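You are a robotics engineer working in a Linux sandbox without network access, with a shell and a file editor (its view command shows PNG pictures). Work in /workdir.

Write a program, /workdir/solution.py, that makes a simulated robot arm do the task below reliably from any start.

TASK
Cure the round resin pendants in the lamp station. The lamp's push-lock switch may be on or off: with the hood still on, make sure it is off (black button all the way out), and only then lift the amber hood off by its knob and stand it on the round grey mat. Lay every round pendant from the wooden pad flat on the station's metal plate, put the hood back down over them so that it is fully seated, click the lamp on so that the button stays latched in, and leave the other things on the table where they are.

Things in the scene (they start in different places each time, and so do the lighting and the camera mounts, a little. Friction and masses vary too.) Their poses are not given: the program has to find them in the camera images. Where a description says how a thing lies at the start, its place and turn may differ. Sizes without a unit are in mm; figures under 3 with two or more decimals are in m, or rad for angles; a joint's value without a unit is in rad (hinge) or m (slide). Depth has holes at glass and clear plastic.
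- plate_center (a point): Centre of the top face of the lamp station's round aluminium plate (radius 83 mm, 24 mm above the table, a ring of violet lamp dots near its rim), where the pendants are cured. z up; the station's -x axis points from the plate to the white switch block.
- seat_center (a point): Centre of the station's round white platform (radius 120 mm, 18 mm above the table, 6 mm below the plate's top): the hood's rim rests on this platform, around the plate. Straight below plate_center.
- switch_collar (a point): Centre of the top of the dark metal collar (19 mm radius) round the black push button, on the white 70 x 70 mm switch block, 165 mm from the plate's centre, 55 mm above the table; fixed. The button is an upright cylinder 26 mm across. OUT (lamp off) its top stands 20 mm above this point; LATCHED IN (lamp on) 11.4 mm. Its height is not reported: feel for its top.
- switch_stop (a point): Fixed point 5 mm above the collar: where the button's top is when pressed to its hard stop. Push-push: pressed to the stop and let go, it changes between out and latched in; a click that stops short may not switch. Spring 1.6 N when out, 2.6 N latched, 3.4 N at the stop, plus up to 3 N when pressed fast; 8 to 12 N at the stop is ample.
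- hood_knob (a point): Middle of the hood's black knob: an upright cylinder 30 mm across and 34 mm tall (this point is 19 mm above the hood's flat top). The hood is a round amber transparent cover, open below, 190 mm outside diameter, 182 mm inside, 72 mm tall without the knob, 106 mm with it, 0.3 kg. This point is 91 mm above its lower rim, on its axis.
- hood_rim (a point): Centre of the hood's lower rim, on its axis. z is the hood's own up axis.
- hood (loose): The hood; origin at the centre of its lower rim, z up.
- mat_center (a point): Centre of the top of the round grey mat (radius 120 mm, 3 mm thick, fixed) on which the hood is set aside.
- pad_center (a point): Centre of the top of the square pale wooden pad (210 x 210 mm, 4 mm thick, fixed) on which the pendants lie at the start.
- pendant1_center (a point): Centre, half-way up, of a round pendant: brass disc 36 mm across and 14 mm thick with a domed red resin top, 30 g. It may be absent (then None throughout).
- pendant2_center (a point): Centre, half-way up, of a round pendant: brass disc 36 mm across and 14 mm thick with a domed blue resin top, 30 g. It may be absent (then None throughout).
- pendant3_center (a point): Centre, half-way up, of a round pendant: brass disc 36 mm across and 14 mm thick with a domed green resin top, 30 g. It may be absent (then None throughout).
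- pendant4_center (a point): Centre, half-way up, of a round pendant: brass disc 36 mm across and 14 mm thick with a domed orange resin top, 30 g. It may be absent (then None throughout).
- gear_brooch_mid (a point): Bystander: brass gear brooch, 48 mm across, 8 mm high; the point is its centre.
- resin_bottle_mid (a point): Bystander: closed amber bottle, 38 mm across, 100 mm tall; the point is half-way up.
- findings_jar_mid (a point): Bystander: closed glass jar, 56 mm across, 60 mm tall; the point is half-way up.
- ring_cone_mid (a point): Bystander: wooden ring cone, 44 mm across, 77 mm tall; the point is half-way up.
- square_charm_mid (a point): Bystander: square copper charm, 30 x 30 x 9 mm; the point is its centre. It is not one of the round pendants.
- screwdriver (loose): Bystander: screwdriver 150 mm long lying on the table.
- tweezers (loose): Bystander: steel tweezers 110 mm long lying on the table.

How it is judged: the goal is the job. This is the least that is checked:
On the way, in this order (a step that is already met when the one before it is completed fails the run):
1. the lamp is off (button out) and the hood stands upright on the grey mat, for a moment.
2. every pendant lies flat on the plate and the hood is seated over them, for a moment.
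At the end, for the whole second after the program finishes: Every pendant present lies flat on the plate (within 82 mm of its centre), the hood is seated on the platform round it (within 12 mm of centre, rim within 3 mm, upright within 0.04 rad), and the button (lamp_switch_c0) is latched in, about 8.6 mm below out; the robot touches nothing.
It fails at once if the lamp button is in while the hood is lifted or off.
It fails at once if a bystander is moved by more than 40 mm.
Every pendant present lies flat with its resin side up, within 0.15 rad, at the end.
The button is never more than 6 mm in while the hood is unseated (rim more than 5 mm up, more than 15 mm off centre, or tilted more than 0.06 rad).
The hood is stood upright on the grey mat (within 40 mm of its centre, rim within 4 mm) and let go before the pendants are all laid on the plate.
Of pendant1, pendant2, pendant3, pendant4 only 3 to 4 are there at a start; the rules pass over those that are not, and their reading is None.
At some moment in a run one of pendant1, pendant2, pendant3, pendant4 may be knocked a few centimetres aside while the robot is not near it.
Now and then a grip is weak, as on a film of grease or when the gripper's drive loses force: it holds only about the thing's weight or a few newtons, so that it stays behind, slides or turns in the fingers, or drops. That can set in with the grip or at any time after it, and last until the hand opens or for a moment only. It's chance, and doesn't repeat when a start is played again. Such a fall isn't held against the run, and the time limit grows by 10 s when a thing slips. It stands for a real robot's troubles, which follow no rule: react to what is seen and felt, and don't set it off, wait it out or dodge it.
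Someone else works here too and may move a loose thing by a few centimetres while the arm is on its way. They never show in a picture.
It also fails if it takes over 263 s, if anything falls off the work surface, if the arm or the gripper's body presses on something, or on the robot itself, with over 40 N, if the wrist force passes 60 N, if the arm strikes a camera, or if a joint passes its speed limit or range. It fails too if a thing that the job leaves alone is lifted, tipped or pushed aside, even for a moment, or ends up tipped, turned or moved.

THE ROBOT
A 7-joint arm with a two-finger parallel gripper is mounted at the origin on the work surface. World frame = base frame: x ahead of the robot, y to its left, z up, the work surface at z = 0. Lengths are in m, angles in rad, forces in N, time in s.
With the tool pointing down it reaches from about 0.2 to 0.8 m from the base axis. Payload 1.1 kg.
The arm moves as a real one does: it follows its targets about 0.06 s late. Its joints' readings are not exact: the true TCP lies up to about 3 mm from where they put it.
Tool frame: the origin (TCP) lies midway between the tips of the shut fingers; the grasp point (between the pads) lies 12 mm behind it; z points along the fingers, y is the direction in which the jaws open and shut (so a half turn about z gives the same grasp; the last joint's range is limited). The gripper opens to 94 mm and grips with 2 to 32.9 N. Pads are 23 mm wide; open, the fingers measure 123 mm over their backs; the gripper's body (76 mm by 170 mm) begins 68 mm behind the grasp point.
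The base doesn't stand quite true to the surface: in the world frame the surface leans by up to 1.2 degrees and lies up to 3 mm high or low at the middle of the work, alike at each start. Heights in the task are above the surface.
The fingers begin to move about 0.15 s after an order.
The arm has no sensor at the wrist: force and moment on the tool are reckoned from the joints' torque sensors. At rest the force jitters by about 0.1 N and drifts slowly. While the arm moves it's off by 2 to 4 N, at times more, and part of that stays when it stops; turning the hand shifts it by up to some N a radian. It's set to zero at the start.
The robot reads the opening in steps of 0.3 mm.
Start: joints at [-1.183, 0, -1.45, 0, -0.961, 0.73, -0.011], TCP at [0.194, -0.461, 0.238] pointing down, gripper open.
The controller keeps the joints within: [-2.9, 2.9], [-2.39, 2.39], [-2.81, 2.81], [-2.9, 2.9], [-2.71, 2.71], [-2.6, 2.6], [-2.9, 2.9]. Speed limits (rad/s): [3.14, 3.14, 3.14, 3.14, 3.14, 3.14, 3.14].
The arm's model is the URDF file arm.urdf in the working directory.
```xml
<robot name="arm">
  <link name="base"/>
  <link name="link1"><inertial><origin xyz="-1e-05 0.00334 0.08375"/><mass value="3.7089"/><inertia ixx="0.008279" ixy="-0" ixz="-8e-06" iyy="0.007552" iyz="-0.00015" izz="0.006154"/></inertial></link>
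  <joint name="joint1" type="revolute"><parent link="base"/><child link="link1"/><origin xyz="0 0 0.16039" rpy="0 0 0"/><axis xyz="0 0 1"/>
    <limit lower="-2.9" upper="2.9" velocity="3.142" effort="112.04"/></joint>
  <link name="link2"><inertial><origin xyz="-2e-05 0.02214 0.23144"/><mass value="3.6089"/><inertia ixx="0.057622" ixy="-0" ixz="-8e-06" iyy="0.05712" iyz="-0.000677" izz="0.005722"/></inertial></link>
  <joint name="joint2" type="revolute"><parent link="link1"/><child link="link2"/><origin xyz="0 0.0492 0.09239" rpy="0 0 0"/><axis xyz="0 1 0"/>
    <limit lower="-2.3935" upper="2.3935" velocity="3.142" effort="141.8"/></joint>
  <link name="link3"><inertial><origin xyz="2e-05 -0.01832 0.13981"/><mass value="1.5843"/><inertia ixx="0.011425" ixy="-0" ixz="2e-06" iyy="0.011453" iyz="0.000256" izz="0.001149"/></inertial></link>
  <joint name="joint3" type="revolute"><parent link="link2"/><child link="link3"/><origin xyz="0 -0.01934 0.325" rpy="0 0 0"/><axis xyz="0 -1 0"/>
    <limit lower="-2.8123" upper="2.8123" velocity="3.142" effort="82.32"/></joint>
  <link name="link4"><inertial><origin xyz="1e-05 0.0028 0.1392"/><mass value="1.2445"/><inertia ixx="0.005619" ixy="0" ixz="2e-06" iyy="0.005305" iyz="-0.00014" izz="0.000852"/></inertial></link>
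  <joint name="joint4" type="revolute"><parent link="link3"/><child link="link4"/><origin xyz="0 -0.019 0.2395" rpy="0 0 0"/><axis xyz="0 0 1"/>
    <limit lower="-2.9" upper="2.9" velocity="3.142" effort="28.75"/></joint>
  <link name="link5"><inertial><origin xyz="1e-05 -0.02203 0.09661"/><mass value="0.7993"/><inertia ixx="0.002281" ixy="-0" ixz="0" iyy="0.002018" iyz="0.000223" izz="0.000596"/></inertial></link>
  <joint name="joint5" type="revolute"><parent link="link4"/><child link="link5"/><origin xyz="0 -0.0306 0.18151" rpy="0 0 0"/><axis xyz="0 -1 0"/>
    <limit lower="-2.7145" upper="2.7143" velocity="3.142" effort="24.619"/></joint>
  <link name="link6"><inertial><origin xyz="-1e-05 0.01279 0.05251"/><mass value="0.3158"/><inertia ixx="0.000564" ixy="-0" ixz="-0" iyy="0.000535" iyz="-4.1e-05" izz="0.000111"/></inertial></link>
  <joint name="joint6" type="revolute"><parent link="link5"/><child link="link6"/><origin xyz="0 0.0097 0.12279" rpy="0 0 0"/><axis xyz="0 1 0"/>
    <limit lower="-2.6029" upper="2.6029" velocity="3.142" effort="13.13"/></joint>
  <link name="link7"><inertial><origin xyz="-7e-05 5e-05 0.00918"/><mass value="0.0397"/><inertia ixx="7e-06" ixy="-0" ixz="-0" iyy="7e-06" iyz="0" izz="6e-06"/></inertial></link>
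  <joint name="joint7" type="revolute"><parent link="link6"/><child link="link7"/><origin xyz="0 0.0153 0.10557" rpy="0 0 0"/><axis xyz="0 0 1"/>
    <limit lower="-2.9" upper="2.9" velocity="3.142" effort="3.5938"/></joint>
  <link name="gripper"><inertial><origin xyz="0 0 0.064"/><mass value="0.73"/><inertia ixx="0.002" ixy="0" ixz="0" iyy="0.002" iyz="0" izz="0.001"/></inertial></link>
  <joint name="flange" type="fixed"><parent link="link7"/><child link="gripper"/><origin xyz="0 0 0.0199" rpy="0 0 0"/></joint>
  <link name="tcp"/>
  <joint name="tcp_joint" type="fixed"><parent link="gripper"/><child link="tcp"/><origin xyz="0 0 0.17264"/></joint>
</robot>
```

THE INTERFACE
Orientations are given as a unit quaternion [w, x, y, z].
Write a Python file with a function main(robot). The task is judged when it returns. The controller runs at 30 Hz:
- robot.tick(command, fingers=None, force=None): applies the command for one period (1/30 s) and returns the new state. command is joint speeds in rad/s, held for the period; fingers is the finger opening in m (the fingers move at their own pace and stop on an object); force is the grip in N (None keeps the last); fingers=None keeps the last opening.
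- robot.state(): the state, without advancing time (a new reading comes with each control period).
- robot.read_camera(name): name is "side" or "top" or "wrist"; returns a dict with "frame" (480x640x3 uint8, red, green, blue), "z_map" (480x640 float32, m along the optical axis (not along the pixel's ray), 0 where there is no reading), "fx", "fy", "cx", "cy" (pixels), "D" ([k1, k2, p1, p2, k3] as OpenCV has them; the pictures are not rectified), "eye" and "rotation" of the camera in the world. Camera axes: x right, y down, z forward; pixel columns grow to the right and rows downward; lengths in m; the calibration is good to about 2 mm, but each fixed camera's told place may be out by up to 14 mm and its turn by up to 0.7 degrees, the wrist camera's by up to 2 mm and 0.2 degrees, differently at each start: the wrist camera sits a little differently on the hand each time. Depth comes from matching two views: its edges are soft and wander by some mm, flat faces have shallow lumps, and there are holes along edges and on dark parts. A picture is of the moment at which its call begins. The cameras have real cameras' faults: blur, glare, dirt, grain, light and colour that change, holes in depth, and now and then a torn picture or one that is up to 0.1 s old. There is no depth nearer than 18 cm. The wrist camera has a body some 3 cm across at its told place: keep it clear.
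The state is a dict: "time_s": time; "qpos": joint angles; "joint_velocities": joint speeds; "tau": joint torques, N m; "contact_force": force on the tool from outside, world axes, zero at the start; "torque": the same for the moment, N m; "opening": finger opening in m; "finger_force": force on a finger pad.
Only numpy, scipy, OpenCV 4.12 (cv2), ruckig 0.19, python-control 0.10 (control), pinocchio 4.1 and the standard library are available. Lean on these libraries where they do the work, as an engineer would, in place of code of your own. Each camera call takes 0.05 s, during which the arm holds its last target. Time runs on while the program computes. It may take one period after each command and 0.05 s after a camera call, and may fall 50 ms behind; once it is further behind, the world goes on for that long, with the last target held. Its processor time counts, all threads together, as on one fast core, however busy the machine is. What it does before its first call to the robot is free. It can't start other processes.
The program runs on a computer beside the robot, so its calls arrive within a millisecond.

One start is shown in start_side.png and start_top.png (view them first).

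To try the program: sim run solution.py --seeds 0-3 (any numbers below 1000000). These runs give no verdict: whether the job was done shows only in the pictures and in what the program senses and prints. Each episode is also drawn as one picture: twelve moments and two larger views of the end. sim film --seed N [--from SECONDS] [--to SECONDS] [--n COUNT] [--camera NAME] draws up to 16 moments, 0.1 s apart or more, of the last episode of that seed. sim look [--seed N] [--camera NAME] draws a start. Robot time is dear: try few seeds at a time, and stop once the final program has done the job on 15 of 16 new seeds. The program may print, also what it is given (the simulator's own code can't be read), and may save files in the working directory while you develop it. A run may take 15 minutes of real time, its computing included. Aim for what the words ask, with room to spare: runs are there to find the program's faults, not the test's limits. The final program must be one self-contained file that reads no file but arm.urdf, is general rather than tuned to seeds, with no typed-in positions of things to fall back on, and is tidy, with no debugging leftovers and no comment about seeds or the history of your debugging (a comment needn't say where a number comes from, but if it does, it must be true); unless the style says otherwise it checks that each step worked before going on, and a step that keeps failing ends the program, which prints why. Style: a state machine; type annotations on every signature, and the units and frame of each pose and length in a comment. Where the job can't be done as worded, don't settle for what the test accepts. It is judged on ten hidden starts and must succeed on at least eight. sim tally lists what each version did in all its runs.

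```bash
cd /workdir; ls -la; cat arm.urdf | head -5; sim --help; nproc; python3 -V
```

View /workdir/start_side.png

View /workdir/start_top.png

```text
total 1068
drwxr-xr-x  3 agent agent   4096 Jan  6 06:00 .
drwxr-xr-x 23 root  root    4096 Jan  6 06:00 ..
-rw-r--r--  1 agent agent   3451 Jan  1  1970 arm.urdf
drwxr-xr-x  2 agent agent   4096 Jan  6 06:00 pics
-rw-r--r--  1 agent agent 609147 Jan  1  1970 start_side.png
-rw-r--r--  1 agent agent 463894 Jan  1  1970 start_top.png
<robot name="arm">
  <link name="base"/>
  <link name="link1"><inertial><origin xyz="-1e-05 0.00334 0.08375"/><mass value="3.7089"/><inertia ixx="0.008279" ixy="-0" ixz="-8e-06" iyy="0.007552" iyz="-0.00015" izz="0.006154"/></inertial></link>
  <joint name="joint1" type="revolute"><parent link="base"/><child link="link1"/><origin xyz="0 0 0.16039" rpy="0 0 0"/><axis xyz="0 0 1"/>
    <limit lower="-2.9" upper="2.9" velocity="3.142" effort="112.04"/></joint>
usage: sim [-h] {run,look,film,tally} ...

positional arguments:
  {run,look,film,tally}

options:
  -h, --help            show this help message and exit
4
Python 3.13.15
```

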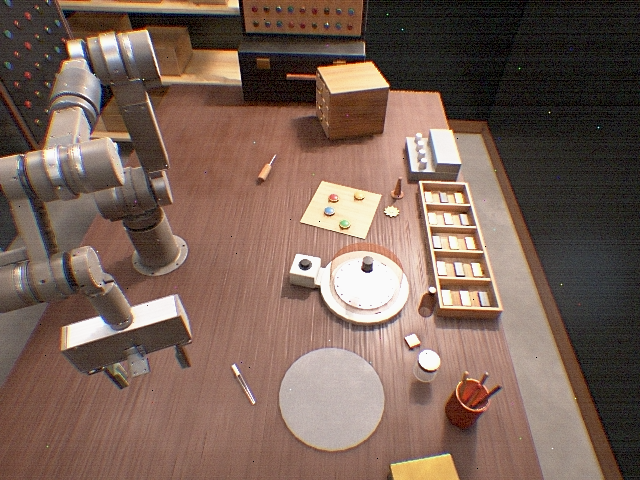

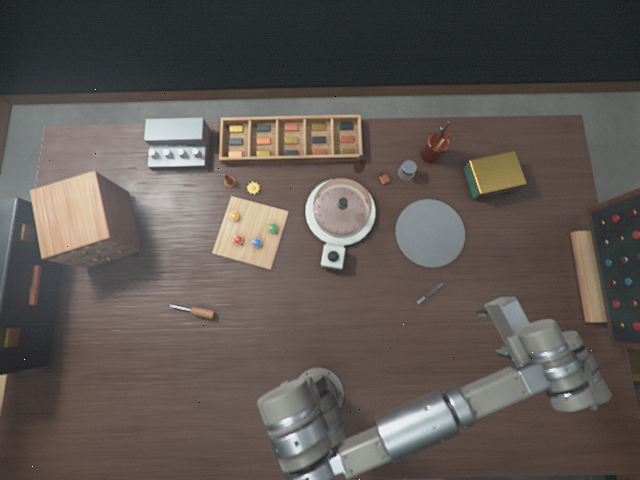

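```bash
cd /workdir; for c in run look film tally; do sim $c --help; done; ls pics; python3 -c "import cv2,pinocchio,ruckig,scipy;print(cv2.__version__,pinocchio.__version__,scipy.__version__)"; python3 -c "import matplotlib"; which mypy pyflakes ruff
```

```bash
cd /workdir; for s in 1 2 3 4 5 6; do sim look --seed $s --camera top; done; ls pics
```

```text
usage: sim run [-h] [--seeds SEEDS] [--film] program

positional arguments:
  program

options:
  -h, --help     show this help message and exit
  --seeds SEEDS
  --film
usage: sim look [-h] [--seed SEED] [--camera CAMERA]

options:
  -h, --help       show this help message and exit
  --seed SEED
  --camera CAMERA
usage: sim film [-h] [--seed SEED] [--from START] [--to STOP] [--n N]
                [--camera CAMERA]

options:
  -h, --help       show this help message and exit
  --seed SEED
  --from START
  --to STOP
  --n N
  --camera CAMERA
usage: sim tally [-h] [program]

positional arguments:
  program

options:
  -h, --help  show this help message and exit
4.12.0 4.1.0 1.16.1
/bin/pyflakes
which: no mypy in (/usr/local/sbin:/usr/local/bin:/usr/sbin:/usr/bin:/sbin:/bin)
which: no ruff in (/usr/local/sbin:/usr/local/bin:/usr/sbin:/usr/bin:/sbin:/bin)
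```

```text
picture: /workdir/pics/look_1.png
picture: /workdir/pics/look_2.png
picture: /workdir/pics/look_3.png
picture: /workdir/pics/look_4.png
picture: /workdir/pics/look_5.png
picture: /workdir/pics/look_6.png
look_1.png
look_2.png
look_3.png
look_4.png
look_5.png
look_6.png
```

```bash
cd /workdir; mkdir -p dev; python3 -c "
import cv2,numpy as np
ims=[cv2.imread(f'pics/look_{s}.png') for s in range(1,7)]
print(ims[0].shape)
cv2.imwrite('dev/m.png',np.vstack([np.hstack(ims[:3]),np.hstack(ims[3:])]))"
```

View /workdir/dev/m.png

```text
(480, 640, 3)
```

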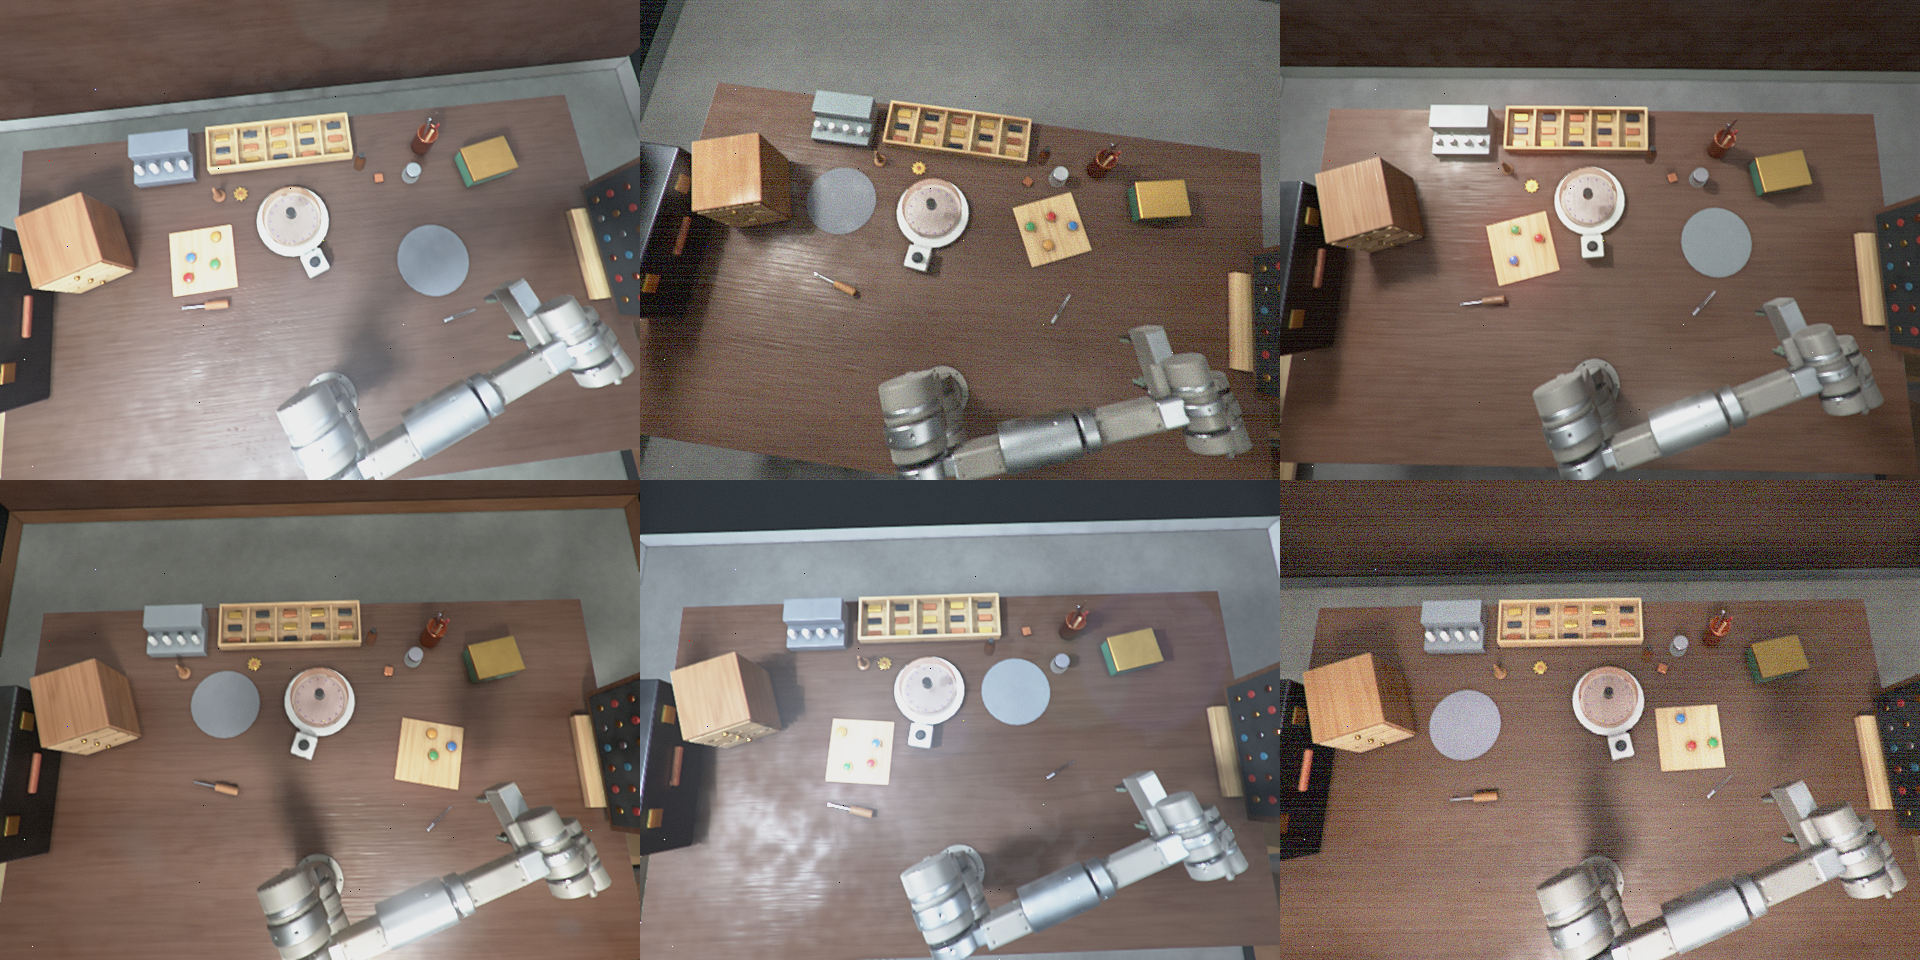

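```bash
cd /workdir; cat > dev/probe0.py <<'E'
import numpy as np, pickle, pinocchio as pin, time
def main(robot):
    m=pin.buildModelFromUrdf('arm.urdf'); d=m.createData(); f=m.getFrameId('tcp')
    s=robot.state(); print(s)
    out={'s':s}
    pin.framesForwardKinematics(m,d,np.array(s['qpos'])); T=d.oMf[f]; print(T)
    for n in ['side','top','wrist']:
        c=robot.read_camera(n); out[n]=c
        print(n,{k:v for k,v in c.items() if k not in('frame','z_map')})
    pickle.dump(out,open('dev/p0.pkl','wb'))
E
sim run dev/probe0.py --seeds 0
```

```text
seed 0: ran (1.45 s)
  peaks (forces smoothed over 0.04 s; joint_speed as a share of its limit): {'wrist_N': 0.02, 'joint_speed': 0.0}
  printed:
    {'time_s': 0.0, 'qpos': array([-1.18352709e+00,  9.72132652e-04, -1.45149641e+00,  9.15379638e-05,
           -9.61321403e-01,  7.29555081e-01, -1.04635566e-02]), 'joint_velocities': array([-1.03619453e-03, -3.88044469e-04, -3.28299035e-04, -9.29889988e-05,
           -3.45247825e-05,  1.24926281e-03, -7.54204023e-05]), 'tau': array([ 1.60284759e-01, -1.57886002e+01,  1.58105204e+01, -4.08694747e-01,
            1.35343377e+00, -6.37983871e-03,  1.59007764e-02]), 'contact_force': array([0., 0., 0.]), 'torque': array([-0.00435884, -0.00281946, -0.00655639]), 'finger_force': 0.0, 'opening': 0.09405}
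      R =
       -0.387339     0.921937 -0.000577655
        0.921936     0.387339   0.00165692
      0.00175132  0.000109229    -0.999998
      p =  0.193562 -0.460549  0.237691
    
    side {'fx': 432.1133333333333, 'fy': 431.56666666666666, 'cx': 324.15333333333336, 'cy': 239.78666666666666, 'D': array([-0.0562 ,  0.06441,  0.0006 ,  0.00081, -0.02084]), 'eye': array([ 0.4909075 , -0.77881934,  0.95372625]), 'rotation': array([-0.35305412,  0.93545139, -0.01499123, -0.00766491])}
    top {'fx': 366.18, 'fy': 366.23, 'cx': 321.49, 'cy': 235.12, 'D': array([-0.03299,  0.0374 ,  0.00034, -0.00014, -0.01302]), 'eye': array([ 0.26354366, -0.0081822 ,  1.22413859]), 'rotation': array([-0.06783925,  0.70974685, -0.6973639 ,  0.073081  ])}
    wrist {'fx': 489.59, 'fy': 489.59, 'cx': 316.41, 'cy': 217.19, 'D': array([0., 0., 0., 0., 0.]), 'eye': array([ 0.22989436, -0.52581635,  0.38991402]), 'rotation': array([-0.02773816, -0.19545119,  0.97072589,  0.13682353])}
1 run
```

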